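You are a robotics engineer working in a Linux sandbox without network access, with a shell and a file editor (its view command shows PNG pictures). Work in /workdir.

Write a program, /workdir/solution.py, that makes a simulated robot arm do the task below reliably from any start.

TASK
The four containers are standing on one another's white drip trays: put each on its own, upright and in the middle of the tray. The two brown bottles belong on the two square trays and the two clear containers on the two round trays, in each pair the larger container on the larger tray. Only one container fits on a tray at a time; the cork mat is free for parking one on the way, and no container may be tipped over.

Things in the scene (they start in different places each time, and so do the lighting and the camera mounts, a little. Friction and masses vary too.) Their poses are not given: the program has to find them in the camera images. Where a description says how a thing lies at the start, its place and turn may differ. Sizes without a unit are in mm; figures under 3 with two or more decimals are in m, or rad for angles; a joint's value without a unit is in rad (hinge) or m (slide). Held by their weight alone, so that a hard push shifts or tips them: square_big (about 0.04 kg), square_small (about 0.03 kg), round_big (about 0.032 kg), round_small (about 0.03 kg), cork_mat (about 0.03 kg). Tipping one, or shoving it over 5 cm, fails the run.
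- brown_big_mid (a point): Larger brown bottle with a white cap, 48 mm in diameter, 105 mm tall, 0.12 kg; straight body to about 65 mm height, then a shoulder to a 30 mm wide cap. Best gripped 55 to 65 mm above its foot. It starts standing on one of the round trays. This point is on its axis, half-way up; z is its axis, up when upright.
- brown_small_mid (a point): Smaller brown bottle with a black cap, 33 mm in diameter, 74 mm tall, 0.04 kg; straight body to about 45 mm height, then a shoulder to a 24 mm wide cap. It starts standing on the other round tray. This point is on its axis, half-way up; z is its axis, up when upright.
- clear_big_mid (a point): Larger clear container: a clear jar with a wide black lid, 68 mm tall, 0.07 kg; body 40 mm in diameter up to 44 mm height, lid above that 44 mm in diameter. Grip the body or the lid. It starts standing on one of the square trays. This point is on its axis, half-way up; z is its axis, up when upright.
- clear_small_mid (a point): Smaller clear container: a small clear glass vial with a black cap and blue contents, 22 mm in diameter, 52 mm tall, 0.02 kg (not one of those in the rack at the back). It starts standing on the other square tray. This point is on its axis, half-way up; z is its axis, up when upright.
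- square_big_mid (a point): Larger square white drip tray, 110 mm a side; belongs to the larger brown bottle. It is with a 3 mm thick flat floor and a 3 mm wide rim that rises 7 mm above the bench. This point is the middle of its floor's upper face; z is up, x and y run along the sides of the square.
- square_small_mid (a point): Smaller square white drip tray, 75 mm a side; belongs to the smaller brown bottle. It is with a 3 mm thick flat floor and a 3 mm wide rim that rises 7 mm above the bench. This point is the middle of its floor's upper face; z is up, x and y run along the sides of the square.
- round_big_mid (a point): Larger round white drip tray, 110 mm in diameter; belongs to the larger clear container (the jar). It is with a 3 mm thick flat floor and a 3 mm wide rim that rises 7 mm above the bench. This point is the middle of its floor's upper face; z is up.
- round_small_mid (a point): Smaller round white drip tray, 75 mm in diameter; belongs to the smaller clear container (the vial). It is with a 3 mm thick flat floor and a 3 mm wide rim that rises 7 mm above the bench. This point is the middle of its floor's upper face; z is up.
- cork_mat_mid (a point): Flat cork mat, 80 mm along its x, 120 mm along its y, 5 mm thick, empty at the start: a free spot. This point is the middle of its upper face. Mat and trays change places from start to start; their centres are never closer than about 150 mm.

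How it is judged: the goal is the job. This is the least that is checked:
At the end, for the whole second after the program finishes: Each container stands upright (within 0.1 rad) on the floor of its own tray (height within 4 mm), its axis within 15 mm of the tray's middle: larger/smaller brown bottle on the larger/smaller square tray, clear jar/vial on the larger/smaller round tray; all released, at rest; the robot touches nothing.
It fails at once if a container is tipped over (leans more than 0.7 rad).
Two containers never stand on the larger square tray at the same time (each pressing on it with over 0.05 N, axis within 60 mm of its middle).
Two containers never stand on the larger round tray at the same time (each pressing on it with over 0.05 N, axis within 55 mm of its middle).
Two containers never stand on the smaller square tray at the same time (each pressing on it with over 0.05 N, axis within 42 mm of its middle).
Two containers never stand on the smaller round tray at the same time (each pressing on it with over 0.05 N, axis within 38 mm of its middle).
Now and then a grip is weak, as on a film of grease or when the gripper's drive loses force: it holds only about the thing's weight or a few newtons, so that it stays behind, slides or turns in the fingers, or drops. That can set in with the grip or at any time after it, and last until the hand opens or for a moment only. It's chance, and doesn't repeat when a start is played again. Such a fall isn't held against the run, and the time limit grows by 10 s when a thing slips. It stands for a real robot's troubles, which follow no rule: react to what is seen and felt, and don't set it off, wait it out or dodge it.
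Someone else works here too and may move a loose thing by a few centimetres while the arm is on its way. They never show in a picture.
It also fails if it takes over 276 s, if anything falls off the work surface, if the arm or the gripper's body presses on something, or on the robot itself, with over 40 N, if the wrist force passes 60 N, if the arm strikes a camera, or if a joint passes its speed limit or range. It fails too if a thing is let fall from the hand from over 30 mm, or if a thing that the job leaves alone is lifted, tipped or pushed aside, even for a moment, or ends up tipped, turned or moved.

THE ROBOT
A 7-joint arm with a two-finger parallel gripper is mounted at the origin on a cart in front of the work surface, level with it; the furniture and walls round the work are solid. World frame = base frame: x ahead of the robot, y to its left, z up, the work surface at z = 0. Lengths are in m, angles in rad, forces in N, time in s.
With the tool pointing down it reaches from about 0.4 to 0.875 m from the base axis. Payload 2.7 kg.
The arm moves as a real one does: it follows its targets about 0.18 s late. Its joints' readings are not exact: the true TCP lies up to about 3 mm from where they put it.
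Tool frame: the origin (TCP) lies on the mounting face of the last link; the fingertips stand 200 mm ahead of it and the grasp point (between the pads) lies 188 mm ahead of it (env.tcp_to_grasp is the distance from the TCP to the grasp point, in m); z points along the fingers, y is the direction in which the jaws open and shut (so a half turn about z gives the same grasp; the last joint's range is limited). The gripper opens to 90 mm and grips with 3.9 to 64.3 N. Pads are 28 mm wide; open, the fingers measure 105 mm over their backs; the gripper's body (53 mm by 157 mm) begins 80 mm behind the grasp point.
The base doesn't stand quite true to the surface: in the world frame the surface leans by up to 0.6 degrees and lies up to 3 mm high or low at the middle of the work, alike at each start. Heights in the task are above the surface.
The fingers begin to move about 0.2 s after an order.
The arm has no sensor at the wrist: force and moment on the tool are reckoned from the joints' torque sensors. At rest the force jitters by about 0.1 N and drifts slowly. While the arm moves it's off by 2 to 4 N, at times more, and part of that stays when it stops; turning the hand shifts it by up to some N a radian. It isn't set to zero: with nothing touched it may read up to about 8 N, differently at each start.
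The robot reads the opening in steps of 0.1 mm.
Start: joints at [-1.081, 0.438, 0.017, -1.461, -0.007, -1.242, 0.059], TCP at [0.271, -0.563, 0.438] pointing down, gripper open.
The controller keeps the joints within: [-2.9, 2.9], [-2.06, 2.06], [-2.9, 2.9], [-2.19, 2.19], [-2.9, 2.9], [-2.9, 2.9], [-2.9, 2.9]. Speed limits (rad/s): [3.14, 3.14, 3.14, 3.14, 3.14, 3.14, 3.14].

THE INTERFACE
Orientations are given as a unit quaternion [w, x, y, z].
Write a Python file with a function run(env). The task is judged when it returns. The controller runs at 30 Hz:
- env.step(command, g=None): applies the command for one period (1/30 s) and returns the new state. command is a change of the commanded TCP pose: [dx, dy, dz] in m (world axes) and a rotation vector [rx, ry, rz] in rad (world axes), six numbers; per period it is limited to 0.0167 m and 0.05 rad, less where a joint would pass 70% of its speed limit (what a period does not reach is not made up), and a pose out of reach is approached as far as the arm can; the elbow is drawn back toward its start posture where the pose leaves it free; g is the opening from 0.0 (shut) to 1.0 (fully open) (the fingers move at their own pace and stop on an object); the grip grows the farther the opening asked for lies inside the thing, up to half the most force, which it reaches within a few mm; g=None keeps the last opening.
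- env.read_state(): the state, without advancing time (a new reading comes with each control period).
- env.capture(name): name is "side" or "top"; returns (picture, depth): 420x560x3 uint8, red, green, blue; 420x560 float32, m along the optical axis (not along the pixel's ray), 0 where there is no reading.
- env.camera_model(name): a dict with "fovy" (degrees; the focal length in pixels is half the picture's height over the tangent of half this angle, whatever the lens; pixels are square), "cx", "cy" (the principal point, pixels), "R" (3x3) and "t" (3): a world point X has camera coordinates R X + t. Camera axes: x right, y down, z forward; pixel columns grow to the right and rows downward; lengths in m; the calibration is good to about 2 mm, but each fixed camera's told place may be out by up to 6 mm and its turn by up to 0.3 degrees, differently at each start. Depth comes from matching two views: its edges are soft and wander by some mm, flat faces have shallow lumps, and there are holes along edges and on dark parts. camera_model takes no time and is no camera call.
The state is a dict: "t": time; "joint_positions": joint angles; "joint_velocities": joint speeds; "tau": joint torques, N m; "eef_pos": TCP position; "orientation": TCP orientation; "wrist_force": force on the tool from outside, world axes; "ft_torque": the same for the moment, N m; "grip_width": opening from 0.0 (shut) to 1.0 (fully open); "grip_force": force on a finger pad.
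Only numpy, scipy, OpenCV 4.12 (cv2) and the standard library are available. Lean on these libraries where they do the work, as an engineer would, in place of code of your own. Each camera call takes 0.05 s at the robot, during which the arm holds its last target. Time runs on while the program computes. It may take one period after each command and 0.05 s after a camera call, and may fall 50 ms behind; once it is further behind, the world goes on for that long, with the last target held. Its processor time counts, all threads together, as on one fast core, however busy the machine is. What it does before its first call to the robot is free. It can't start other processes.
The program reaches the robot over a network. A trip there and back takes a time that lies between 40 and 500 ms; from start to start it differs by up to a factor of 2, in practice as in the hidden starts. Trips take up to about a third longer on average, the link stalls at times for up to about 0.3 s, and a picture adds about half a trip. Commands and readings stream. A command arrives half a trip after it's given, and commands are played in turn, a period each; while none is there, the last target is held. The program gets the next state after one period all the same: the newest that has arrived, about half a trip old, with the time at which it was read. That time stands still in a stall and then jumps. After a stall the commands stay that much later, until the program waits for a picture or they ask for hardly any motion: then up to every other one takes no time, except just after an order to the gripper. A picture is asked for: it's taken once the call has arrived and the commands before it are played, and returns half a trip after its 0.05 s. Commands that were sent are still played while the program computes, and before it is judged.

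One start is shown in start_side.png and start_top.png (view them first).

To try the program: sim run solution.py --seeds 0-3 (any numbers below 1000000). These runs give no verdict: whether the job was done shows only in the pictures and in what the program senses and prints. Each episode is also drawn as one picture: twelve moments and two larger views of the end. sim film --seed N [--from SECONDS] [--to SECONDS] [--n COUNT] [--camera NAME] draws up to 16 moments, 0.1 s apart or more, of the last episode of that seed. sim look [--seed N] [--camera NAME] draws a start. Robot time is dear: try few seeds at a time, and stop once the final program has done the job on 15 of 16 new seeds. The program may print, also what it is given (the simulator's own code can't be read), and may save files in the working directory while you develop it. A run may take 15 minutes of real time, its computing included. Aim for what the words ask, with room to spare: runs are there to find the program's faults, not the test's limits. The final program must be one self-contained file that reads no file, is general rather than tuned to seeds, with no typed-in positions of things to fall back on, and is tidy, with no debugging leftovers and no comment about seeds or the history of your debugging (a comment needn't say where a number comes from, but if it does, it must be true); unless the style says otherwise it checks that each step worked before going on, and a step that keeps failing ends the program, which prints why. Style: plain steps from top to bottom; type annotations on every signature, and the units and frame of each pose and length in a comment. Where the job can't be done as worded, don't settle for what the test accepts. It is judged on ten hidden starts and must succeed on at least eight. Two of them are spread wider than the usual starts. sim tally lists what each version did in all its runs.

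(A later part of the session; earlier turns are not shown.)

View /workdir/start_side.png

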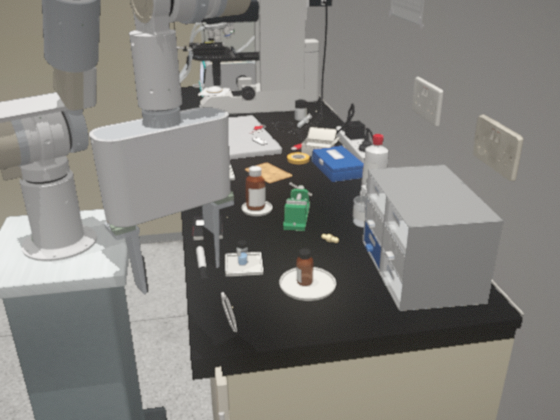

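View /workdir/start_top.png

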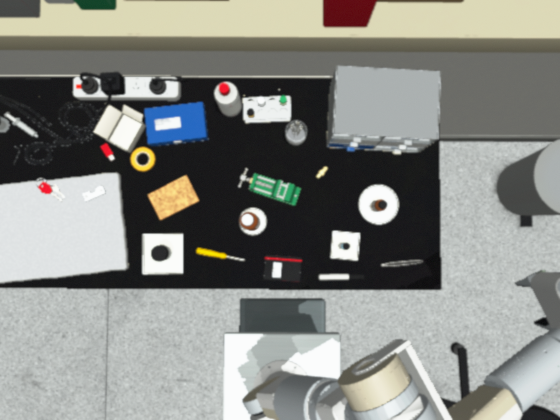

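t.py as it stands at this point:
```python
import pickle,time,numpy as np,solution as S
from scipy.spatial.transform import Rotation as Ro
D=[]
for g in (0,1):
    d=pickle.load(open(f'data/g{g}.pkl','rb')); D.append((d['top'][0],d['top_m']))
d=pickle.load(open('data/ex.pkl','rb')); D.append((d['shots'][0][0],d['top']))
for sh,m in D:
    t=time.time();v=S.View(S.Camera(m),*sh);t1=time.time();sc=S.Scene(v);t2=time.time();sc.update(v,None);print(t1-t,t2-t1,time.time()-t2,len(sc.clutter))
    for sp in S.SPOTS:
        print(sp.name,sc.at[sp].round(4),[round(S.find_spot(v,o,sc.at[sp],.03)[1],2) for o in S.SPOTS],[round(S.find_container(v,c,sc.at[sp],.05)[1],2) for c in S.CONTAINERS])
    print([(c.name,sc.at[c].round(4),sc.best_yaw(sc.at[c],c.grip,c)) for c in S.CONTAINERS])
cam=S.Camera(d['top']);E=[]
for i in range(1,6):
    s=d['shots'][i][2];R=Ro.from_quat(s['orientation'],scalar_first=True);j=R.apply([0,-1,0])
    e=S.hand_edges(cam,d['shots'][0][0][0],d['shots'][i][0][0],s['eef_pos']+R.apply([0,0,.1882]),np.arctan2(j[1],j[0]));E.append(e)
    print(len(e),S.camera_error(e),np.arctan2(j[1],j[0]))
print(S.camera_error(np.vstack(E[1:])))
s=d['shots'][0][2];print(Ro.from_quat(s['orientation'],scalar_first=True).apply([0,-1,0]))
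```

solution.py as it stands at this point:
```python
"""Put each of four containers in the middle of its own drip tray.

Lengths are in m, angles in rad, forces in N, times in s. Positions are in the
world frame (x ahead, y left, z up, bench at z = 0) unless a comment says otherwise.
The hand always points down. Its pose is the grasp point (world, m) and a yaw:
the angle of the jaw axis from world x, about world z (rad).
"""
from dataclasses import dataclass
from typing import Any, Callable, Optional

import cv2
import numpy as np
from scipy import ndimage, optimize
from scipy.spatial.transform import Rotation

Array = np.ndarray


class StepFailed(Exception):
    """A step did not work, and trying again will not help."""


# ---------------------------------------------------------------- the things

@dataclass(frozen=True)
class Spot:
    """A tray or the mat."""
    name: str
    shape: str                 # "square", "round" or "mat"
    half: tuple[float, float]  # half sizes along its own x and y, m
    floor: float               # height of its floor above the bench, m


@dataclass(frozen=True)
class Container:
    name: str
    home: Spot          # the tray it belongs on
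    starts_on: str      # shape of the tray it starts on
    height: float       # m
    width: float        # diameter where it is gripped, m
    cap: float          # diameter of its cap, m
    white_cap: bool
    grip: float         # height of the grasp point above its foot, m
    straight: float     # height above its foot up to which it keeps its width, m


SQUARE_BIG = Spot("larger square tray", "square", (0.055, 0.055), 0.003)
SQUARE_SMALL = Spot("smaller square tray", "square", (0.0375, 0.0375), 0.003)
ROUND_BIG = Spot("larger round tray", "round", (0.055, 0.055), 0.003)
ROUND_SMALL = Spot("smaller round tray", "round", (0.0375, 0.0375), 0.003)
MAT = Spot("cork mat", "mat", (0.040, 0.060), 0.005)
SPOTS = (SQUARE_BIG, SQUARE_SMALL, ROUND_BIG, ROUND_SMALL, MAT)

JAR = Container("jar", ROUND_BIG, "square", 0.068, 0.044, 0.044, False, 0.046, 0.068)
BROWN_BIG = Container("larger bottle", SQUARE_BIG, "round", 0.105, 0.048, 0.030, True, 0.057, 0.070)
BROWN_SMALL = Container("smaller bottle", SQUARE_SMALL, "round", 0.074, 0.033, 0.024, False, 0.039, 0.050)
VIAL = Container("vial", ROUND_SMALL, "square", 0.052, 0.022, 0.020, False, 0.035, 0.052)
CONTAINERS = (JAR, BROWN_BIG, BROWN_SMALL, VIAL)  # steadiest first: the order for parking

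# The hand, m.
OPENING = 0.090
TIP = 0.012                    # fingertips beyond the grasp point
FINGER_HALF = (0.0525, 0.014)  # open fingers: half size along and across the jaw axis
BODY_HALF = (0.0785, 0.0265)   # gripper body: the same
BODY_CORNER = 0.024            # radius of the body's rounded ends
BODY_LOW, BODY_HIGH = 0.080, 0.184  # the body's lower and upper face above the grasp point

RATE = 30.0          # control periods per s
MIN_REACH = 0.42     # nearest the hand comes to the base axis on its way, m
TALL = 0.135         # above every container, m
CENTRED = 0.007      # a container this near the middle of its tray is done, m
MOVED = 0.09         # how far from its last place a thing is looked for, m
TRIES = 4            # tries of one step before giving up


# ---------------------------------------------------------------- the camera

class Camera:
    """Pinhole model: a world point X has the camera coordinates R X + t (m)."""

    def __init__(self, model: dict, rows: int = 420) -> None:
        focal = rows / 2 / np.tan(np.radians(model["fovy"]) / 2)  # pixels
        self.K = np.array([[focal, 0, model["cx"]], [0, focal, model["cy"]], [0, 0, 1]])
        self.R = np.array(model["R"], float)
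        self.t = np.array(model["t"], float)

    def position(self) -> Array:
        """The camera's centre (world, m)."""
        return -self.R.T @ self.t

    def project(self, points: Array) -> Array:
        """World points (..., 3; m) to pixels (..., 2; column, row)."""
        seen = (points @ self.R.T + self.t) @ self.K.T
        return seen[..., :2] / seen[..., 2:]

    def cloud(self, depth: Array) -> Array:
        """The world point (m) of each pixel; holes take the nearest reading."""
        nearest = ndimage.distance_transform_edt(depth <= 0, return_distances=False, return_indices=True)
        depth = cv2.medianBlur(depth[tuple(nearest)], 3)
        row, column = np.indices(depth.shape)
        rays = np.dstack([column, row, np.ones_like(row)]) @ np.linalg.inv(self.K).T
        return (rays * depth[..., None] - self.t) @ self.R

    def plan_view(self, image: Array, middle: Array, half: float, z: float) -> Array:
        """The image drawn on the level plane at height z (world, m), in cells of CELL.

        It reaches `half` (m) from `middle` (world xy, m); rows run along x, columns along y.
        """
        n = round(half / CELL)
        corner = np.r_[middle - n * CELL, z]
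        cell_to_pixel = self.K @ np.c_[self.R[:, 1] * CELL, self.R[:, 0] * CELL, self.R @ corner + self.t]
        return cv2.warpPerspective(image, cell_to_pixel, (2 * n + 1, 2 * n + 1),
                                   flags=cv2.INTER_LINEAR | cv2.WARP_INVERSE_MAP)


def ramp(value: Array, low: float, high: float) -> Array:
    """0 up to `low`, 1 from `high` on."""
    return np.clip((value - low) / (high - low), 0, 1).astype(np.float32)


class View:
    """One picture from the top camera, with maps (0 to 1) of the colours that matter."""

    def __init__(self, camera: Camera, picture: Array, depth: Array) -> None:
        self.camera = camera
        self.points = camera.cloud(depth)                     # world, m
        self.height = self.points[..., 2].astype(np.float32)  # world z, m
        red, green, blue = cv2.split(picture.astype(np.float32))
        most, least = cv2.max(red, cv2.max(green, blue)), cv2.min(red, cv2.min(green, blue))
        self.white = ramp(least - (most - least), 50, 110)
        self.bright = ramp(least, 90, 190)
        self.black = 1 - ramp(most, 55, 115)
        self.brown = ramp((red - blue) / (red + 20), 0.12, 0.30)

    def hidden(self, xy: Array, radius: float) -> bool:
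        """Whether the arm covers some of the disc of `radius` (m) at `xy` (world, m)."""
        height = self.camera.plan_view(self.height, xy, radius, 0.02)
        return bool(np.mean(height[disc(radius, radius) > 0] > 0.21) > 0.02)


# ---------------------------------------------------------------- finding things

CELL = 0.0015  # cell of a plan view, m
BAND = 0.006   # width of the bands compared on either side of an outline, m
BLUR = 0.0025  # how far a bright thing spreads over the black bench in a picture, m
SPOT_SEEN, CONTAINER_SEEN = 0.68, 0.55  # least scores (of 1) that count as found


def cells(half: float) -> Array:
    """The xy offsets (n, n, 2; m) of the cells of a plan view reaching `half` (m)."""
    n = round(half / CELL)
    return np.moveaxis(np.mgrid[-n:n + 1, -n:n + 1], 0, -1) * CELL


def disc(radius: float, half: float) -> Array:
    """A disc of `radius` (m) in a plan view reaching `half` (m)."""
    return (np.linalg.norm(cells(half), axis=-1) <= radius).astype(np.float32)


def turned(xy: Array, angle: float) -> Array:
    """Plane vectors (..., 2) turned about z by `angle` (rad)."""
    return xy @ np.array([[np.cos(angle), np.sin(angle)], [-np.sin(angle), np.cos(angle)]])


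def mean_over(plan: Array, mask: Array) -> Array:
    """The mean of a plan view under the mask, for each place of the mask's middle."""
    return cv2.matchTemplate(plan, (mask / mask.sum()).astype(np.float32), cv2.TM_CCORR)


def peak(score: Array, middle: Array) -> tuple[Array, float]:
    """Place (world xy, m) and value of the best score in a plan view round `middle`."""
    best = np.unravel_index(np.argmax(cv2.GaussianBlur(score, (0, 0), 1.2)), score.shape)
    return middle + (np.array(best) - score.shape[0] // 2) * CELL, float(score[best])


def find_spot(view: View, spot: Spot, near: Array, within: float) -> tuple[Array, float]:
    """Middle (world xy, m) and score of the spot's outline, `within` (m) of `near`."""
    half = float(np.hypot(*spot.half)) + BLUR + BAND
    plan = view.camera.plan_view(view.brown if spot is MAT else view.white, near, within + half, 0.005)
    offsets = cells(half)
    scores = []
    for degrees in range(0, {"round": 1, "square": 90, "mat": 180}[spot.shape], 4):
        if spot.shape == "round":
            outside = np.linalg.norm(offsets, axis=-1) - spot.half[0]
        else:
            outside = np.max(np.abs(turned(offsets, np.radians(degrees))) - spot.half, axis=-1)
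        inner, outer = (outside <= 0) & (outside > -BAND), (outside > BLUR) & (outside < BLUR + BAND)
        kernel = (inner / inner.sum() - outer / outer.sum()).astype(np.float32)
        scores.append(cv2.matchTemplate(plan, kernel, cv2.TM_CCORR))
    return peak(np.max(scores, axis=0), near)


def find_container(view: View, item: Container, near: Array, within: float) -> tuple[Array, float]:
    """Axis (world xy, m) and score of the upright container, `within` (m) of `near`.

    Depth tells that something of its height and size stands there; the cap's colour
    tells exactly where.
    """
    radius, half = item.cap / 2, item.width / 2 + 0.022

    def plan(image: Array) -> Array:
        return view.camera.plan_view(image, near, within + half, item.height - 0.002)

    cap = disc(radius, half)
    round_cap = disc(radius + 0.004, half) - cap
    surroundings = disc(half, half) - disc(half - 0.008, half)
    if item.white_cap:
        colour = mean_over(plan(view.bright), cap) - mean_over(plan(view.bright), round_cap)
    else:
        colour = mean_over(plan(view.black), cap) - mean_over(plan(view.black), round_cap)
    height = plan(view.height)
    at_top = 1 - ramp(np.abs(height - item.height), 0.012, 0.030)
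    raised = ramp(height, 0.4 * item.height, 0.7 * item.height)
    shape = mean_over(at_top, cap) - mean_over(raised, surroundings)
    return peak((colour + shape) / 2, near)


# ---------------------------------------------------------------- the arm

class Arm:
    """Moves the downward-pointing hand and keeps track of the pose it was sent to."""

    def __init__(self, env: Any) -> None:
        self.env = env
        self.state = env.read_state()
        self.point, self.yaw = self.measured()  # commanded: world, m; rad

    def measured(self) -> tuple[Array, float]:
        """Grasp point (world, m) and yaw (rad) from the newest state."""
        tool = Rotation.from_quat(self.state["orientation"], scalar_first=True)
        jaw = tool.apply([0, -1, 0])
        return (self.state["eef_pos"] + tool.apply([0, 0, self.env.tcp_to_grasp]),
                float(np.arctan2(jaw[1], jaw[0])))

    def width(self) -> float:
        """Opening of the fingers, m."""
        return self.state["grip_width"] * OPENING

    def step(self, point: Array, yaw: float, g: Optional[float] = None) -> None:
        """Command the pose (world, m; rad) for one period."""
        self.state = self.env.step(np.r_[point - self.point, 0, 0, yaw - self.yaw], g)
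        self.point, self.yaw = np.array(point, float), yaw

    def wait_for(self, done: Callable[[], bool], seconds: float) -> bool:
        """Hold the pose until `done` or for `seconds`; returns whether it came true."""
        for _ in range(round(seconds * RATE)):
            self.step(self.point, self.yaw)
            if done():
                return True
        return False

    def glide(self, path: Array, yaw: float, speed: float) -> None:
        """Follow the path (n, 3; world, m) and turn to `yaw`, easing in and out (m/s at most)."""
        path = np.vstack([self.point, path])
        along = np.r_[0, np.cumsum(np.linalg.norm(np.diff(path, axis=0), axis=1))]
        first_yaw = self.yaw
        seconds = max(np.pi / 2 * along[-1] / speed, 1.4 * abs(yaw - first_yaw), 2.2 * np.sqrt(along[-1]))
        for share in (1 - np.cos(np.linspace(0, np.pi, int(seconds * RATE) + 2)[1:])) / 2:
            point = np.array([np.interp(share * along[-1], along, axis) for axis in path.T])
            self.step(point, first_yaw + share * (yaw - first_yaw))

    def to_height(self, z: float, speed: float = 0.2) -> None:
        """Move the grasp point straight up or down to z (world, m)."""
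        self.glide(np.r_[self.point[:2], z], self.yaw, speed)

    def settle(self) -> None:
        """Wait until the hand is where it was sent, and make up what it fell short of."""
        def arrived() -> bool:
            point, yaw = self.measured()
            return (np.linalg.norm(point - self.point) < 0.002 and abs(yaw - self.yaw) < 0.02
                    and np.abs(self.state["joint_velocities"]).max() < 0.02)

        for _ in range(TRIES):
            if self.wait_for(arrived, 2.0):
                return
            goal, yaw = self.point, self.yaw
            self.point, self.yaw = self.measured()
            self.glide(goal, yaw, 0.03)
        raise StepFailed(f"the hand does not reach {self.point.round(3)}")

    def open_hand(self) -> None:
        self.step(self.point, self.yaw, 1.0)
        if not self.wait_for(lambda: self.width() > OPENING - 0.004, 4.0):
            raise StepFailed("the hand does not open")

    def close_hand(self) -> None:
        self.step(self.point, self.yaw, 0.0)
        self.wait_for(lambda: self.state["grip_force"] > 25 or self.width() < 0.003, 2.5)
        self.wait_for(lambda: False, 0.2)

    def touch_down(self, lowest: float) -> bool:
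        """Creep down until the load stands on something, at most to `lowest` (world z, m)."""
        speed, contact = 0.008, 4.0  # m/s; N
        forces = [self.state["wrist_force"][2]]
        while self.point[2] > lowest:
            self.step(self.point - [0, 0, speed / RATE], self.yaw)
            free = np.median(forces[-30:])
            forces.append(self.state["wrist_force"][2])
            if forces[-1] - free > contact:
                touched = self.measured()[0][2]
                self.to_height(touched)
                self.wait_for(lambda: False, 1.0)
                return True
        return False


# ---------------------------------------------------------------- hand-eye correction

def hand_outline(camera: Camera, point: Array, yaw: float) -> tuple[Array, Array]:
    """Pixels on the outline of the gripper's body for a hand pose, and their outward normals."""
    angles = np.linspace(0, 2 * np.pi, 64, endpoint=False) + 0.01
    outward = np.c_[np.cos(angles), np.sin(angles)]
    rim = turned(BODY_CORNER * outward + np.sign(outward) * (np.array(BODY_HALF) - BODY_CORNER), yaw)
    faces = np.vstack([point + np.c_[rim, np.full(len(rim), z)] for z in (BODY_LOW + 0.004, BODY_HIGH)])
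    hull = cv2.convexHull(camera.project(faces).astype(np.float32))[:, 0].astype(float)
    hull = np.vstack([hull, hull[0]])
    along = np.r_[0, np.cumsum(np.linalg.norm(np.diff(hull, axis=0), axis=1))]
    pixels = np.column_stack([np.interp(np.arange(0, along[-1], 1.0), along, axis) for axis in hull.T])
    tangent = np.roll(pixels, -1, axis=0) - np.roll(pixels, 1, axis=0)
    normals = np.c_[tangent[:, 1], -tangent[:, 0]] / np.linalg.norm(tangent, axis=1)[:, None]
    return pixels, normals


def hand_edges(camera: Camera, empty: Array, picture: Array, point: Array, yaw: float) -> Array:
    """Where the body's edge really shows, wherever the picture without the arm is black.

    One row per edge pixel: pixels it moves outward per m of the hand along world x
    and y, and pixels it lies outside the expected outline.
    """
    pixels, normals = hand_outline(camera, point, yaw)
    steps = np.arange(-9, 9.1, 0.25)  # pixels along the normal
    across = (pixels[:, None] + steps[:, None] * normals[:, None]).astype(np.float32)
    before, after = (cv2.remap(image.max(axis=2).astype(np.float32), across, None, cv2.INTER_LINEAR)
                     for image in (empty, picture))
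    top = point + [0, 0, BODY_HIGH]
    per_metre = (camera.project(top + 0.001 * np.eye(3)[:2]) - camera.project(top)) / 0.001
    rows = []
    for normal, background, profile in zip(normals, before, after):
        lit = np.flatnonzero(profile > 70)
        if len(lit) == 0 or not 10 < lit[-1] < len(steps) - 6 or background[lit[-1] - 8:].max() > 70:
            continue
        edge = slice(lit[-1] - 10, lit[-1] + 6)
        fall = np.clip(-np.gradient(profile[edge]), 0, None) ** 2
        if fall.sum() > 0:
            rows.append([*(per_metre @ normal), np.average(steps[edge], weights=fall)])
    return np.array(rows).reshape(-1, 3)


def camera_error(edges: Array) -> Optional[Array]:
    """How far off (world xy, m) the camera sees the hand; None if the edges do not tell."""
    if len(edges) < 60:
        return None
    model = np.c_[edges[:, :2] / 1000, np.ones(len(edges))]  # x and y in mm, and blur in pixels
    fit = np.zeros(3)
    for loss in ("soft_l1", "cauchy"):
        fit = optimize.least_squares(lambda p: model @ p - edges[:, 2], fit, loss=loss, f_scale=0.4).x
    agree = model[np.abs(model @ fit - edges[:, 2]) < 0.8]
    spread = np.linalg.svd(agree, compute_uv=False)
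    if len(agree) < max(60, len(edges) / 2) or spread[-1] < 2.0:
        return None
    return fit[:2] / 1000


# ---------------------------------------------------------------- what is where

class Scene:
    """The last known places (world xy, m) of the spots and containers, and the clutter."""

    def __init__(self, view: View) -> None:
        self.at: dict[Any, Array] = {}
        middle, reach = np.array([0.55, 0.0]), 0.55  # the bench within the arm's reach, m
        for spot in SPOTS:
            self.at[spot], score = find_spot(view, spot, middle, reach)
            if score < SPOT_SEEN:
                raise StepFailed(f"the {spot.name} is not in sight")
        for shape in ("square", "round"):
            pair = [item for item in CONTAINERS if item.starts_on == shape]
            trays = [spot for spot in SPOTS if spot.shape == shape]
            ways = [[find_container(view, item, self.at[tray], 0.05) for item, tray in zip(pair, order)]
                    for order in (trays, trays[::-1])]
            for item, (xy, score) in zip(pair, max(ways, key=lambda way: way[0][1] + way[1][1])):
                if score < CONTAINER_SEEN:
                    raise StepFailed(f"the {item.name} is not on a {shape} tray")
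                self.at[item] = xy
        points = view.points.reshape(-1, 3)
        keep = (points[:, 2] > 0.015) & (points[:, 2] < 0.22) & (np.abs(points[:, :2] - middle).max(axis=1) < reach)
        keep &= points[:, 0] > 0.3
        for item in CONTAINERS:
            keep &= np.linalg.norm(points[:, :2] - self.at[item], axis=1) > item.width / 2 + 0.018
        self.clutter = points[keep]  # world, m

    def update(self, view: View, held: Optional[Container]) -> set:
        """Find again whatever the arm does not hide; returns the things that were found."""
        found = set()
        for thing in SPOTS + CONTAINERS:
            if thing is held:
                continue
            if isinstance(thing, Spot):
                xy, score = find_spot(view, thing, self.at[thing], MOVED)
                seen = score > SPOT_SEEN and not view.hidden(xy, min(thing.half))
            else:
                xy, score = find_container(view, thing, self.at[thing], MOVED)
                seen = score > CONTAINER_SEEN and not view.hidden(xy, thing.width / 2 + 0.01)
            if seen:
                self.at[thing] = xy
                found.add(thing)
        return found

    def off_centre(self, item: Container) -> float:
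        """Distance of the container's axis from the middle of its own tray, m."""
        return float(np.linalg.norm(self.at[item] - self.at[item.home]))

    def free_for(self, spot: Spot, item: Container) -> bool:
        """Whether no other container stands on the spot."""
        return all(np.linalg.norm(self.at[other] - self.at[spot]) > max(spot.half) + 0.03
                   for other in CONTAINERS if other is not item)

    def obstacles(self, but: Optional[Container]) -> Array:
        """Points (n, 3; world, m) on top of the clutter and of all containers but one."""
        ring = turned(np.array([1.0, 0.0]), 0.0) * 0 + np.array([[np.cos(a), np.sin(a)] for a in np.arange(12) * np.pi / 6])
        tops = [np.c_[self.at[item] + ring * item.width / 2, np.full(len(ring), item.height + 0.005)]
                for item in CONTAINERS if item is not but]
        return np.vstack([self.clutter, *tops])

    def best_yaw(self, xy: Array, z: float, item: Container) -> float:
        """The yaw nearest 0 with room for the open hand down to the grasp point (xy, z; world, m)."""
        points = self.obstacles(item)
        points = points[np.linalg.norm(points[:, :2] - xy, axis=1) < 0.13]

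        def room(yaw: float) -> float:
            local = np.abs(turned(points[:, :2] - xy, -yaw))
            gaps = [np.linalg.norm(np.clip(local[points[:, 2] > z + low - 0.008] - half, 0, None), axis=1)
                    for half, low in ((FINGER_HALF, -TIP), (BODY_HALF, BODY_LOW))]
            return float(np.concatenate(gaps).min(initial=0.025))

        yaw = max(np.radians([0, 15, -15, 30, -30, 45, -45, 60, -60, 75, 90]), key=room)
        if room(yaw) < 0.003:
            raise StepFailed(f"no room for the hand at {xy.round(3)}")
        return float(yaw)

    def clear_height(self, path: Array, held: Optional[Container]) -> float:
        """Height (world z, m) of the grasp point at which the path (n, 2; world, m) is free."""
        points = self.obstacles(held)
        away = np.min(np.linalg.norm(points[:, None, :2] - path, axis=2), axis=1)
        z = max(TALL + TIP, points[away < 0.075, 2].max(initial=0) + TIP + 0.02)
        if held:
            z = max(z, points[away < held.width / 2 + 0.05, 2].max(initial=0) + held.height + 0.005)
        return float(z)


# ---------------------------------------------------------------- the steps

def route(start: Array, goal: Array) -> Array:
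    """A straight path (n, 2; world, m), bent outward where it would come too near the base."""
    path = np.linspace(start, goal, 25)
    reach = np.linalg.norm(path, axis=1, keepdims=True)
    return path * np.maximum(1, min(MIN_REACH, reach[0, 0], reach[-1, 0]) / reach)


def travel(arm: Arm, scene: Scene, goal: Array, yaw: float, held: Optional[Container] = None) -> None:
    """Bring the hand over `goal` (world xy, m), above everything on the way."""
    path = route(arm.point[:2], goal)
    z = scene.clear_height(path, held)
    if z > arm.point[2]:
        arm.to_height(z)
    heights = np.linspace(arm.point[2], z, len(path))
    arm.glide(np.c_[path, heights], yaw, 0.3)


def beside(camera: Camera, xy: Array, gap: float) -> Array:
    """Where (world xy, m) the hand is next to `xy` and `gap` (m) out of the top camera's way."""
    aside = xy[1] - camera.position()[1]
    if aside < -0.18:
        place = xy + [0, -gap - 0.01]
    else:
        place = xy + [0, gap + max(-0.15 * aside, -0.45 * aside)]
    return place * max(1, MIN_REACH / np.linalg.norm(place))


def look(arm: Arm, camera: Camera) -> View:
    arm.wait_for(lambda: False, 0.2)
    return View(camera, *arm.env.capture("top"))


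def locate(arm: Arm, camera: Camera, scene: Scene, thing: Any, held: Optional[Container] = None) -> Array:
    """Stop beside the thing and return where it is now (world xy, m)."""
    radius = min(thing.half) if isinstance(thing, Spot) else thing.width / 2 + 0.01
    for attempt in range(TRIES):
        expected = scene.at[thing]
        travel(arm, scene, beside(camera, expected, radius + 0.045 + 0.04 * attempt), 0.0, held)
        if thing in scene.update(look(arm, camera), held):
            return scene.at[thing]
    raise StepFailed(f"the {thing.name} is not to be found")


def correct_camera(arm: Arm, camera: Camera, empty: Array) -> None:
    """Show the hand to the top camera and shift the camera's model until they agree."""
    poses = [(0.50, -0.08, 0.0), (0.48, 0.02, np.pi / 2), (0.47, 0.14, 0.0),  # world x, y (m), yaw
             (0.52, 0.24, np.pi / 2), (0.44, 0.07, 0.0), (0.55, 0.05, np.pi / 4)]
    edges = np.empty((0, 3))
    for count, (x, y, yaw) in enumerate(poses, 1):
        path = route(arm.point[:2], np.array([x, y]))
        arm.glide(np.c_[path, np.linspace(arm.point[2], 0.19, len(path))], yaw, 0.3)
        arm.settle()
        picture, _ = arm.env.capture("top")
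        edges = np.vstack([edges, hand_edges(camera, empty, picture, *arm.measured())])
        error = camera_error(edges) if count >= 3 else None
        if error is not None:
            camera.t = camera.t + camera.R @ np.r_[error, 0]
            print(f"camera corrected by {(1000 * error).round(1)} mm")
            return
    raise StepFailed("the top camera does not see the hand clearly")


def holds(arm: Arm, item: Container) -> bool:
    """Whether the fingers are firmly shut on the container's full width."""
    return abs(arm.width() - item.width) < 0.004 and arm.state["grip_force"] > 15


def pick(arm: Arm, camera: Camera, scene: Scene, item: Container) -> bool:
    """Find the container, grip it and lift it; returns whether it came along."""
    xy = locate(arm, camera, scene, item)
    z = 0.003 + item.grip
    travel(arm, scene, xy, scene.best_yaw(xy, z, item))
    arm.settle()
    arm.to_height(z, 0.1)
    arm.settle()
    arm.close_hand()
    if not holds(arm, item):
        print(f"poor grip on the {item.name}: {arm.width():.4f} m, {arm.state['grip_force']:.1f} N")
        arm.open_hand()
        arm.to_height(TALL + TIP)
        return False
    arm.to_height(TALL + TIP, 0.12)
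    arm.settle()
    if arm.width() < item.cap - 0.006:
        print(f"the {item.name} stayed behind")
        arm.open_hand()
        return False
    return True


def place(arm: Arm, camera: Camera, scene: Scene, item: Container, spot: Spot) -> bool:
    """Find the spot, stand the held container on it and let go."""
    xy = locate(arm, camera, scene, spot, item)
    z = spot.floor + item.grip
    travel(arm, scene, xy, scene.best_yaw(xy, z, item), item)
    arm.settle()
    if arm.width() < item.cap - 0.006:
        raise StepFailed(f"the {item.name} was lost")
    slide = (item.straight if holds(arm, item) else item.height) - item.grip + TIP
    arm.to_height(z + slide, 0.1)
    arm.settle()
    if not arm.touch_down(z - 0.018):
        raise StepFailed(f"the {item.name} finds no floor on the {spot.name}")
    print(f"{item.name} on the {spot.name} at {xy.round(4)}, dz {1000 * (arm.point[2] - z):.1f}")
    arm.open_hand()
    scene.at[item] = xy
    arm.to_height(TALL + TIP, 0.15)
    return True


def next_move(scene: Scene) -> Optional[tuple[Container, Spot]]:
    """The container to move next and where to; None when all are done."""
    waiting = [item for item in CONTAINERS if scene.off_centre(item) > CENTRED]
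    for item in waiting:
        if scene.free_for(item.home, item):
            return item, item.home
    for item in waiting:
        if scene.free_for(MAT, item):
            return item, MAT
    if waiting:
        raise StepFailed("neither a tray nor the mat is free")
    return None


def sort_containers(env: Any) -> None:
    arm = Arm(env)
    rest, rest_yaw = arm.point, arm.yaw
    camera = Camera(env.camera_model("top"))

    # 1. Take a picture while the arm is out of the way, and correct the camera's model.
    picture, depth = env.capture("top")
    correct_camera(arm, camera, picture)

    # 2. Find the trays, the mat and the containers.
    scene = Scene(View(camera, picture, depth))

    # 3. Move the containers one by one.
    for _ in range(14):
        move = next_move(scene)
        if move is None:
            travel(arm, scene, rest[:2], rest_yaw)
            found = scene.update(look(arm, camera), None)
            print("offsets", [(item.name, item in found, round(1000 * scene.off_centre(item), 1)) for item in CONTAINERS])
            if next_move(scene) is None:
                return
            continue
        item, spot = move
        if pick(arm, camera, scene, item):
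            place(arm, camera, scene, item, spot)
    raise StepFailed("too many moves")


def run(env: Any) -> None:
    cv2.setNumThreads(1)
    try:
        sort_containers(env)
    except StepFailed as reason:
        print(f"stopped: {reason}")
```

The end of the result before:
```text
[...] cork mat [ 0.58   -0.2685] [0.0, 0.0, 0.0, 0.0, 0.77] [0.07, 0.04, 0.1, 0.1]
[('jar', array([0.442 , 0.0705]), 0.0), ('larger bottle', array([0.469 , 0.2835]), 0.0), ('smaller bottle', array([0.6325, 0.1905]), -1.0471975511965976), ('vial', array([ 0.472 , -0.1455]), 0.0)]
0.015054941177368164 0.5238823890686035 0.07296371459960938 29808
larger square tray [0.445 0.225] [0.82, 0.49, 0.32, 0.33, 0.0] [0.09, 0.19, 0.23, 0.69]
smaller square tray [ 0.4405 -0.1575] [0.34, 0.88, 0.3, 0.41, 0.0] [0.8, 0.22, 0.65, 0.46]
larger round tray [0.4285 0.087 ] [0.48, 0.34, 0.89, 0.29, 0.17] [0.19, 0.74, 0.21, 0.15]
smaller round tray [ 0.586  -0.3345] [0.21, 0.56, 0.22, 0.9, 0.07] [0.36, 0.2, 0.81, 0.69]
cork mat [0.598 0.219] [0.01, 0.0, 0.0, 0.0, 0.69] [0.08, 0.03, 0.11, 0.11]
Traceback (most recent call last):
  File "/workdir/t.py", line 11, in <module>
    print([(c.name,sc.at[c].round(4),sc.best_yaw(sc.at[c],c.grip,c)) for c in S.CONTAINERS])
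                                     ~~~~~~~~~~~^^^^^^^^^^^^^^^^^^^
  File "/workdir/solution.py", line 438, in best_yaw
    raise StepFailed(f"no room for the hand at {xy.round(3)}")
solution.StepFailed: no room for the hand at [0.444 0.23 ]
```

```bash
cd /workdir; python3 - <<'E'
s=open('solution.py').read()
s=s.replace("self.brown = ramp((red - blue) / (red + 20), 0.12, 0.30)","self.brown = ramp(red - blue, 25, 60)")
s=s.replace("""        self.points = camera.cloud(depth)                     # world, m
        self.height = self.points[..., 2].astype(np.float32)  # world z, m
""","""        self.points = camera.cloud(depth)  # world xy and height above the bench, m
        self.points[..., 2] -= bench_level(self.points)
        self.height = self.points[..., 2].astype(np.float32)
""")
s=s.replace('''class View:''','''def bench_level(points: Array) -> Array:
    """The z (world, m) of the bench, as the depth shows it, under each of the points (..., 3)."""
    sample = points[::4, ::4].reshape(-1, 3)
    sample = sample[(sample[:, 0] > 0.3) & (np.abs(sample[:, 1]) < 0.45)]
    model, plane = np.c_[sample[:, :2], np.ones(len(sample))], np.zeros(3)
    for limit in (0.020, 0.012, 0.008, 0.006):
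        on_bench = np.abs(sample[:, 2] - model @ plane) < limit
        plane = np.linalg.lstsq(model[on_bench], sample[on_bench, 2], rcond=None)[0]
    return points[..., :2] @ plane[:2] + plane[2]


class View:''')
s=s.replace("0.68, 0.55","0.68, 0.50")
s=s.replace("""                seen = score > CONTAINER_SEEN and not view.hidden(xy, thing.width / 2 + 0.01)
""","""                seen = (score > CONTAINER_SEEN and not view.hidden(xy, thing.width / 2 + 0.01)
                        and all(np.linalg.norm(xy - self.at[other]) > 0.03
                                for other in CONTAINERS if other not in (thing, held)))
""")
s=s.replace("ring = turned(np.array([1.0, 0.0]), 0.0) * 0 + np","ring = np")
s=s.replace("(points[:, 2] > 0.015)","(points[:, 2] > 0.018)")
open('solution.py','w').write(s)
E
python3 t.py
```

```text
0.027071237564086914 0.5480754375457764 0.07109475135803223 21222
larger square tray [0.625  0.1875] [0.84, 0.48, 0.37, 0.35, 0.04] [0.08, 0.19, 0.2, 0.56]
smaller square tray [0.436  0.0405] [0.33, 0.89, 0.29, 0.43, 0.19] [0.7, 0.2, 0.65, 0.55]
larger round tray [ 0.5185 -0.2985] [0.43, 0.31, 0.94, 0.29, 0.14] [0.26, 0.71, 0.31, 0.27]
smaller round tray [0.3835 0.249 ] [0.25, 0.55, 0.22, 0.93, 0.06] [0.3, 0.19, 0.73, 0.79]
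cork mat [ 0.4915 -0.1395] [0.0, 0.0, 0.0, 0.0, 0.9] [0.1, 0.05, 0.11, 0.11]
[('jar', array([0.436, 0.045]), 0.0), ('larger bottle', array([ 0.5245, -0.291 ]), 0.0), ('smaller bottle', array([0.3835, 0.2475]), 0.0), ('vial', array([0.6325, 0.195 ]), -0.5235987755982988)]
0.01421213150024414 0.422853946685791 0.07018923759460449 23208
larger square tray [ 0.4675 -0.141 ] [0.84, 0.5, 0.32, 0.36, 0.0] [0.09, 0.18, 0.21, 0.67]
smaller square tray [0.4405 0.0765] [0.34, 0.85, 0.3, 0.39, 0.09] [0.75, 0.22, 0.63, 0.52]
larger round tray [0.6295 0.1935] [0.47, 0.34, 0.88, 0.28, 0.06] [0.32, 0.17, 0.79, 0.74]
smaller round tray [0.463  0.2835] [0.2, 0.55, 0.22, 0.82, 0.14] [0.27, 0.79, 0.35, 0.27]
cork mat [ 0.58   -0.2685] [0.0, 0.0, 0.0, 0.0, 0.94] [0.08, 0.04, 0.11, 0.1]
[('jar', array([0.442 , 0.0705]), 0.0), ('larger bottle', array([0.4675, 0.282 ]), 0.0), ('smaller bottle', array([0.6325, 0.1905]), -1.0471975511965976), ('vial', array([ 0.472 , -0.1455]), 0.0)]
0.012481212615966797 0.47774720191955566 0.07038235664367676 21907
larger square tray [0.445 0.225] [0.82, 0.49, 0.32, 0.33, 0.0] [0.09, 0.19, 0.2, 0.56]
smaller square tray [ 0.4405 -0.1575] [0.34, 0.88, 0.3, 0.41, 0.0] [0.76, 0.24, 0.63, 0.53]
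larger round tray [0.4285 0.087 ] [0.48, 0.34, 0.89, 0.29, 0.15] [0.25, 0.7, 0.28, 0.16]
smaller round tray [ 0.586  -0.3345] [0.21, 0.56, 0.22, 0.9, 0.06] [0.34, 0.2, 0.78, 0.75]
cork mat [0.5995 0.219 ] [0.01, 0.0, 0.0, 0.0, 0.9] [0.09, 0.03, 0.11, 0.1]
[('jar', array([ 0.4405, -0.1605]), 0.0), ('larger bottle', array([0.436, 0.09 ]), 0.0), ('smaller bottle', array([ 0.5815, -0.33  ]), 1.3089969389957472), ('vial', array([0.442 , 0.2295]), 0.0)]
56 None -1.8236223825747747e-05
86 None -4.798595534709051e-05
47 None -4.09709990510047e-05
39 None -3.1588604062238546e-05
74 None 1.570898065366866
[ 0.00529297 -0.00013467]
[9.00991854e-01 4.33836001e-01 6.34289155e-05]
```

```bash
cd /workdir; python3 - <<'E'
s=open('solution.py').read()
s=s.replace("""    at_top = 1 - ramp(np.abs(height - item.height), 0.012, 0.030)
    raised = ramp(height, 0.4 * item.height, 0.7 * item.height)
""","""    raised = ramp(height / item.height, 0.35, 0.7)
    at_top = raised * (1 - ramp(height - item.height, 0.012, 0.025))
""")
open('solution.py','w').write(s)
E
python3 t.py | grep -v jar; cat > c2.py <<'E'
import pickle,cv2,numpy as np,solution as S
from scipy.spatial.transform import Rotation as Ro
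d=pickle.load(open('data/ex.pkl','rb'));cam=S.Camera(d['top']);cam.t=cam.t+cam.R@[.0074,0,0];r=[];E=[]
for i in range(2,6):
    s=d['shots'][i][2];R=Ro.from_quat(s['orientation'],scalar_first=True);j=R.apply([0,-1,0]);p=s['eef_pos']+R.apply([0,0,.1882]);y=np.arctan2(j[1],j[0])
    e=S.hand_edges(cam,d['shots'][0][0][0],d['shots'][i][0][0],p,y);E.append(e)
    print(i,[(int(np.degrees(np.arctan2(b,a))),float(round(c,1))) for a,b,c in e])
    px,n=S.hand_outline(cam,p,y);u,v=px.mean(0).astype(int)
    a=cv2.resize(d['shots'][i][0][0][v-50:v+50,u-50:u+50,::-1],None,fx=8,fy=8,interpolation=cv2.INTER_CUBIC)
    for q in px: cv2.circle(a,tuple(((q-[u-50,v-50]+.5)*8-.5).round().astype(int)),1,(0,0,255),-1)
    r.append(a)
cv2.imwrite('d.png',np.vstack([np.hstack(r[:2]),np.hstack(r[2:])]))
E
python3 c2.py
```

View /workdir/d.png

```text
0.026737451553344727 0.5415472984313965 0.07030558586120605 21222
larger square tray [0.625  0.1875] [0.84, 0.48, 0.37, 0.35, 0.04] [0.12, 0.18, 0.34, 0.62]
smaller square tray [0.436  0.0405] [0.33, 0.89, 0.29, 0.43, 0.19] [0.78, 0.34, 0.66, 0.53]
larger round tray [ 0.5185 -0.2985] [0.43, 0.31, 0.94, 0.29, 0.14] [0.27, 0.73, 0.36, 0.27]
smaller round tray [0.3835 0.249 ] [0.25, 0.55, 0.22, 0.93, 0.06] [0.4, 0.21, 0.81, 0.76]
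cork mat [ 0.4915 -0.1395] [0.0, 0.0, 0.0, 0.0, 0.9] [0.1, 0.05, 0.11, 0.11]
0.01418614387512207 0.41522836685180664 0.06890320777893066 23203
larger square tray [ 0.4675 -0.141 ] [0.84, 0.5, 0.32, 0.36, 0.0] [0.12, 0.18, 0.36, 0.72]
smaller square tray [0.4405 0.0765] [0.34, 0.85, 0.3, 0.39, 0.09] [0.82, 0.37, 0.66, 0.49]
larger round tray [0.6295 0.1935] [0.47, 0.34, 0.88, 0.28, 0.06] [0.41, 0.2, 0.84, 0.69]
smaller round tray [0.463  0.2835] [0.2, 0.55, 0.22, 0.82, 0.14] [0.28, 0.83, 0.38, 0.25]
cork mat [ 0.58   -0.2685] [0.0, 0.0, 0.0, 0.0, 0.94] [0.07, 0.04, 0.1, 0.1]
0.012599945068359375 0.46045374870300293 0.06681942939758301 21907
larger square tray [0.445 0.225] [0.82, 0.49, 0.32, 0.33, 0.0] [0.1, 0.19, 0.3, 0.62]
smaller square tray [ 0.4405 -0.1575] [0.34, 0.88, 0.3, 0.41, 0.0] [0.83, 0.34, 0.65, 0.51]
larger round tray [0.4285 0.087 ] [0.48, 0.34, 0.89, 0.29, 0.15] [0.24, 0.76, 0.29, 0.15]
smaller round tray [ 0.586  -0.3345] [0.21, 0.56, 0.22, 0.9, 0.06] [0.42, 0.23, 0.85, 0.72]
cork mat [0.5995 0.219 ] [0.01, 0.0, 0.0, 0.0, 0.9] [0.09, 0.03, 0.11, 0.1]
56 None -1.8236223825747747e-05
86 None -4.798595534709051e-05
47 None -4.09709990510047e-05
39 None -3.1588604062238546e-05
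74 None 1.570898065366866
[ 0.00529297 -0.00013467]
[9.00991854e-01 4.33836001e-01 6.34289155e-05]
2 [(-110, 1.6), (-115, 1.8), (-120, 1.8), (-125, 2.0), (-130, 2.2), (-135, 2.2), (170, 1.0), (164, 1.0), (74, 5.9), (72, 5.5), (71, 5.3), (71, 4.2), (71, -0.5), (71, -0.5), (71, -0.3), (71, -0.4), (68, -0.6), (62, -0.6), (57, -0.6), (52, -0.6), (47, -0.6), (42, -0.7), (37, -0.7), (32, -0.8), (27, -0.9), (22, -0.9), (17, -0.9), (11, -0.8), (6, -0.8), (2, -0.7), (0, -0.7), (0, -0.7), (-1, -0.7), (-21, -0.3), (-27, -0.1), (-32, 0.1), (-37, 0.2), (-42, 0.4), (-47, 0.6), (-52, 0.7), (-57, 0.9), (-62, 1.0), (-67, 1.0), (-72, 1.2), (-77, 1.3), (-83, 1.3), (-87, 1.5), (-89, 1.7), (-89, 1.8), (-89, 1.7), (-89, 1.7), (-89, 1.6), (-89, 1.6), (-89, 1.4), (-89, 1.4), (-89, 1.4), (-89, 1.4), (-89, 1.3), (-89, 1.3), (-89, 1.3), (-89, 1.4), (-89, 1.7), (-89, 2.0), (-89, 2.7), (-89, 3.6), (-89, 4.0), (-89, 4.2), (-89, 4.6), (-89, 4.8), (-89, 4.6), (-89, 4.2), (-89, 4.1), (-89, 3.9), (-89, 3.7), (-89, 3.5), (-89, 2.9), (-89, 2.3), (-89, 1.6), (-89, 1.3), (-89, 1.3), (-89, 1.3), (-89, 1.3), (-89, 1.2), (-89, 1.2), (-89, 1.3), (-89, 1.4), (-89, 1.3), (-89, 1.3), (-89, 1.2), (-89, 1.2), (-89, 1.2), (-89, 1.1), (-89, 1.1)]
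3 [(158, 1.8), (152, 1.8), (147, 1.7), (89, 1.3), (89, 1.3), (89, 1.3), (89, 1.3), (89, 1.3), (89, 1.2), (89, 1.2), (89, 1.2), (89, 1.2), (89, 5.7), (89, 6.5), (66, 1.3), (61, 1.3), (56, 1.2), (50, 1.2), (45, 1.3), (40, 1.3), (35, 1.2), (30, 1.1), (25, 1.0), (20, 0.9), (15, 0.9), (10, 0.9), (5, 0.8), (1, 0.7), (0, 0.7), (0, 0.7), (-3, 0.6), (-8, 0.7), (-13, 0.8), (-18, 0.8), (-23, 0.7), (-28, 0.8), (-33, 0.7), (-89, -1.3), (-89, -1.5), (-89, -1.5), (-89, -1.5), (-89, -1.5), (-89, -1.5), (-89, -1.5), (-89, -1.5), (-89, -1.5), (-89, -1.6), (-89, -1.6), (-89, -1.5), (-89, -1.5), (-89, -1.4), (-89, -1.4), (-89, -1.4), (-89, -1.3)]
4 [(-95, -2.7), (-100, -2.7), (-105, -2.4), (-111, -2.1), (-116, -2.1), (-122, -2.0), (-127, -1.7), (17, 0.4), (12, 0.3), (7, 0.1), (3, 0.0), (0, 0.2), (0, 0.2), (-1, 0.2), (-4, 0.2), (-10, 0.2), (-15, 0.2), (-21, 0.2), (-24, 0.3), (-25, 0.4), (-89, -2.3), (-89, -2.3), (-89, -2.2), (-89, -2.5), (-89, -2.5), (-89, -2.5), (-89, -2.4), (-89, -2.5), (-89, -2.5), (-89, -2.5), (-89, -2.5), (-89, -2.5), (-89, -2.5), (-89, -2.6), (-89, -2.8), (-89, -2.8), (-89, -2.8), (-89, -2.7), (-89, -2.8), (-89, -2.7)]
5 [(-94, 1.5), (-100, 1.6), (-105, 1.8), (-110, 1.9), (-114, 2.0), (-116, 2.1), (-116, 2.0), (-116, 1.9), (-116, 1.8), (-118, 1.4), (-122, 1.4), (-127, 1.9), (-133, 2.0), (-138, 0.7), (-144, 0.1), (-149, -0.4), (-155, -0.6), (-161, -0.9), (-166, -0.9), (-172, -0.9), (-176, -1.0), (-179, -1.0), (179, -1.0), (179, -1.0), (179, -1.2), (179, -1.2), (179, -0.9), (179, -0.9), (179, -1.3), (179, -1.4), (0, 6.7), (0, 0.3), (0, 4.0), (0, 5.9), (0, 3.4), (0, 2.9), (0, 2.1), (0, 1.0), (0, 0.3), (0, 0.2), (0, 0.2), (0, 0.2), (0, 0.2), (0, 0.2), (0, 0.2), (0, 0.1), (0, 0.0), (0, -0.0), (0, -0.0), (0, -0.1), (0, -0.1), (0, -0.1), (0, -0.1), (0, -0.1), (-1, -0.1), (-5, -0.1), (-11, -0.0), (-16, 0.2), (-21, 0.4), (-26, 0.7), (-31, 0.8), (-36, 0.7), (-41, 0.8), (-46, 0.9), (-67, 1.3), (-72, 1.4), (-77, 1.4), (-82, 1.4), (-87, 1.5), (-89, 1.6), (-90, 1.6), (-90, 1.6)]
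```

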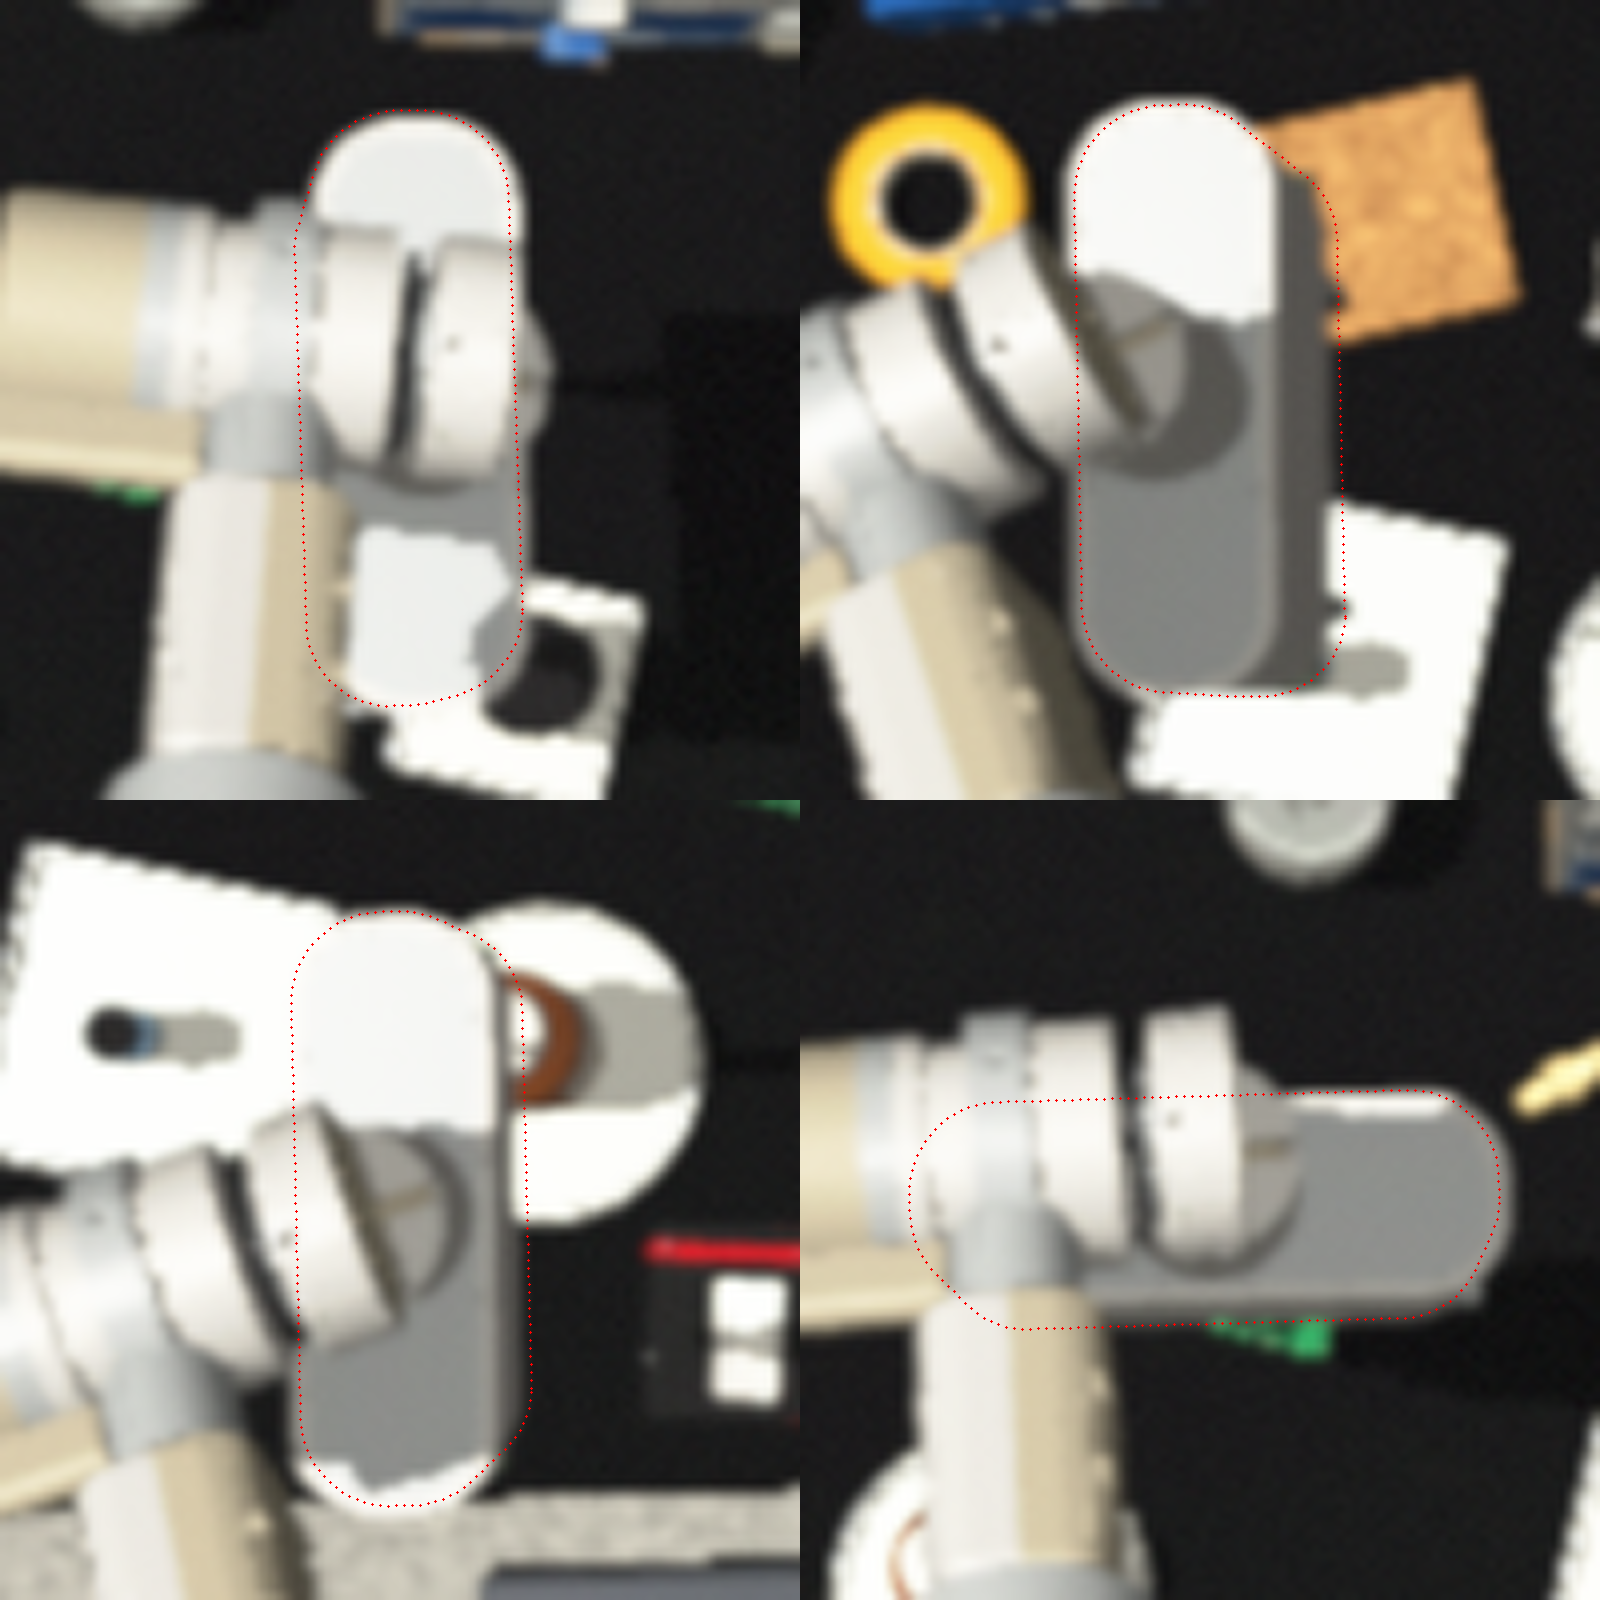

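```bash
cd /workdir; python3 - <<'E'
s=open('solution.py').read()
a=s.index("def hand_outline");b=s.index("def hand_edges")
s=s[:a]+'''def hand_outline(camera: Camera, point: Array, yaw: float) -> tuple[Array, Array]:
    """Pixels and outward normals where the upper face of the gripper's body is its outline."""
    angles = np.linspace(0, 2 * np.pi, 64, endpoint=False) + np.pi / 64
    outward = np.c_[np.cos(angles), np.sin(angles)]
    rim = BODY_CORNER * outward + np.sign(outward) * (np.array(BODY_HALF) - BODY_CORNER)  # hand frame, m
    rim = np.vstack([rim, rim[0]])
    along = np.r_[0, np.cumsum(np.linalg.norm(np.diff(rim, axis=0), axis=1))]
    rim = np.column_stack([np.interp(np.arange(0, along[-1], 0.002), along, axis) for axis in rim.T])
    upper, lower = (camera.project(point + np.c_[turned(rim, yaw), np.full(len(rim), z)])
                    for z in (BODY_HIGH, BODY_LOW))
    tangent = np.roll(upper, -1, axis=0) - np.roll(upper, 1, axis=0)
    normals = np.c_[-tangent[:, 1], tangent[:, 0]] / np.linalg.norm(tangent, axis=1)[:, None]
    hides_wall = np.sum((lower - upper) * normals, axis=1) < 0.5
    return upper[hides_wall], normals[hides_wall]


'''+s[b:]
s=s.replace("0.080, 0.184","0.080, 0.188")
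s=s.replace("""[(0.50, -0.08, 0.0), (0.48, 0.02, np.pi / 2), (0.47, 0.14, 0.0),  # world x, y (m), yaw
             (0.52, 0.24, np.pi / 2), (0.44, 0.07, 0.0), (0.55, 0.05, np.pi / 4)]""","""[(0.47, -0.08, 0.0), (0.44, 0.0, np.pi / 2), (0.47, 0.09, 0.0),  # world x, y (m), yaw
             (0.48, 0.04, np.pi / 2), (0.44, 0.16, 0.0), (0.50, -0.03, 0.0)]""")
open('solution.py','w').write(s)
E
python3 t.py | tail -7
cat > wrap.py <<'E'

_run=run
def run(env):
    import pickle,os,time,builtins
    global print
    class W:
        tcp_to_grasp=env.tcp_to_grasp
        log=[];shots=[]
        def read_state(s): return env.read_state()
        def camera_model(s,n): return env.camera_model(n)
        def step(s,c,g=None):
            r=env.step(c,g); s.log.append((np.array(c),g,r)); return r
        def capture(s,n):
            r=env.capture(n); s.shots.append((n,r,env.read_state())); return r
    w=W();txt=[]
    def print(*a):
        txt.append((env.read_state()['t'],a)); builtins.print(f"{env.read_state()['t']:.1f}",*a)
    up=Scene.update
    def update(self,view,held):
        old=dict(self.at); f=up(self,view,held)
        for k in f:
            d=self.at[k]-old[k]
            if np.linalg.norm(d)>.004: print('   moved',k.name,(1000*d).round(1))
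        return f
    Scene.update=update
    try: _run(w)
    finally:
        n=f"data/r{int(time.time()*1000)%10**8}.pkl"; builtins.print(n)
        pickle.dump(dict(log=w.log,shots=w.shots,txt=txt,top=env.camera_model('top'),side=env.camera_model('side')),open(n,'wb'))
E
cat solution.py wrap.py > dev.py; sim run dev.py --seeds 0-2
```

```text
20 None -1.8236223825747747e-05
88 None -4.798595534709051e-05
33 None -4.09709990510047e-05
12 None -3.1588604062238546e-05
53 None 1.570898065366866
[ 0.00502942 -0.00040653]
[9.00991854e-01 4.33836001e-01 6.34289155e-05]
seed 0: ran (241.03 s, 2.88 s of it while the program computed)
  peaks (forces smoothed over 0.04 s; joint_speed as a share of its limit): {'wrist_N': 48.82, 'joint_speed': 0.47}
  printed:
    19.6 camera corrected by [ 4.5 -2.4] mm
    46.5 jar on the cork mat at [ 0.5755 -0.2655], dz -2.4
    73.9 smaller bottle on the smaller square tray at [0.436 0.078], dz 0.5
    106.4 jar on the larger round tray at [0.625 0.195], dz -2.7
    110.7    moved jar [-3.  -7.5]
    117.0 poor grip on the larger bottle: 0.0463 m, 11.9 N
    125.5 poor grip on the jar: 0.0430 m, 13.5 N
    147.3 jar on the larger round tray at [0.625 0.195], dz 0.1
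    177.6 larger bottle on the cork mat at [ 0.5755 -0.2655], dz -3.6
    182.1    moved larger bottle [-4.5 -1.5]
    203.3 vial on the smaller round tray at [0.46   0.2865], dz 1.7
    233.8 larger bottle on the larger square tray at [ 0.463 -0.138], dz -2.4
    239.3    moved larger bottle [-4.5 -1.5]
    239.3 offsets [('jar', True, 2.1), ('larger bottle', True, 4.7), ('smaller bottle', True, 2.1), ('vial', True, 1.5)]
    data/r19484631.pkl
seed 1: ran (144.25 s, 2.14 s of it while the program computed)
  peaks (forces smoothed over 0.04 s; joint_speed as a share of its limit): {'wrist_N': 43.49, 'joint_speed': 0.39}
  printed:
    18.7 camera corrected by [-3.   4.2] mm
    39.5 jar on the cork mat at [ 0.4945 -0.144 ], dz -1.2
    62.9 smaller bottle on the smaller square tray at [0.439  0.0375], dz -1.8
    89.5 vial on the smaller round tray at [0.3865 0.246 ], dz 1.6
    115.6 larger bottle on the larger square tray at [0.628 0.183], dz 0.8
    119.6    moved larger bottle [ 1.5 -4.5]
    137.8 jar on the larger round tray at [ 0.523 -0.303], dz -3.0
    142.6 offsets [('jar', True, 2.1), ('larger bottle', True, 4.5), ('smaller bottle', True, 3.0), ('vial', True, 1.5)]
    data/r19416227.pkl
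seed 2: ran (158.11 s, 2.08 s of it while the program computed)
  peaks (forces smoothed over 0.04 s; joint_speed as a share of its limit): {'wrist_N': 50.52, 'joint_speed': 0.48}
  printed:
    19.5 camera corrected by [ 5.  -1.8] mm
    42.6 jar on the cork mat at [0.5935 0.2205], dz 0.4
    73.2 smaller bottle on the smaller square tray at [ 0.4345 -0.156 ], dz 0.6
    104.6 vial on the smaller round tray at [ 0.5815 -0.3345], dz -4.5
    127.4 larger bottle on the larger square tray at [0.4405 0.228 ], dz 0.3
    149.8 jar on the larger round tray at [0.424 0.09 ], dz -1.4
    156.5 offsets [('jar', True, 1.5), ('larger bottle', True, 1.5), ('smaller bottle', True, 3.0), ('vial', True, 3.0)]
    data/r19428051.pkl
seed 0 drawn, picture: /workdir/pics/film_6_0.png
seed 1 drawn, picture: /workdir/pics/film_6_1.png
seed 2 drawn, picture: /workdir/pics/film_6_2.png
3 run
```

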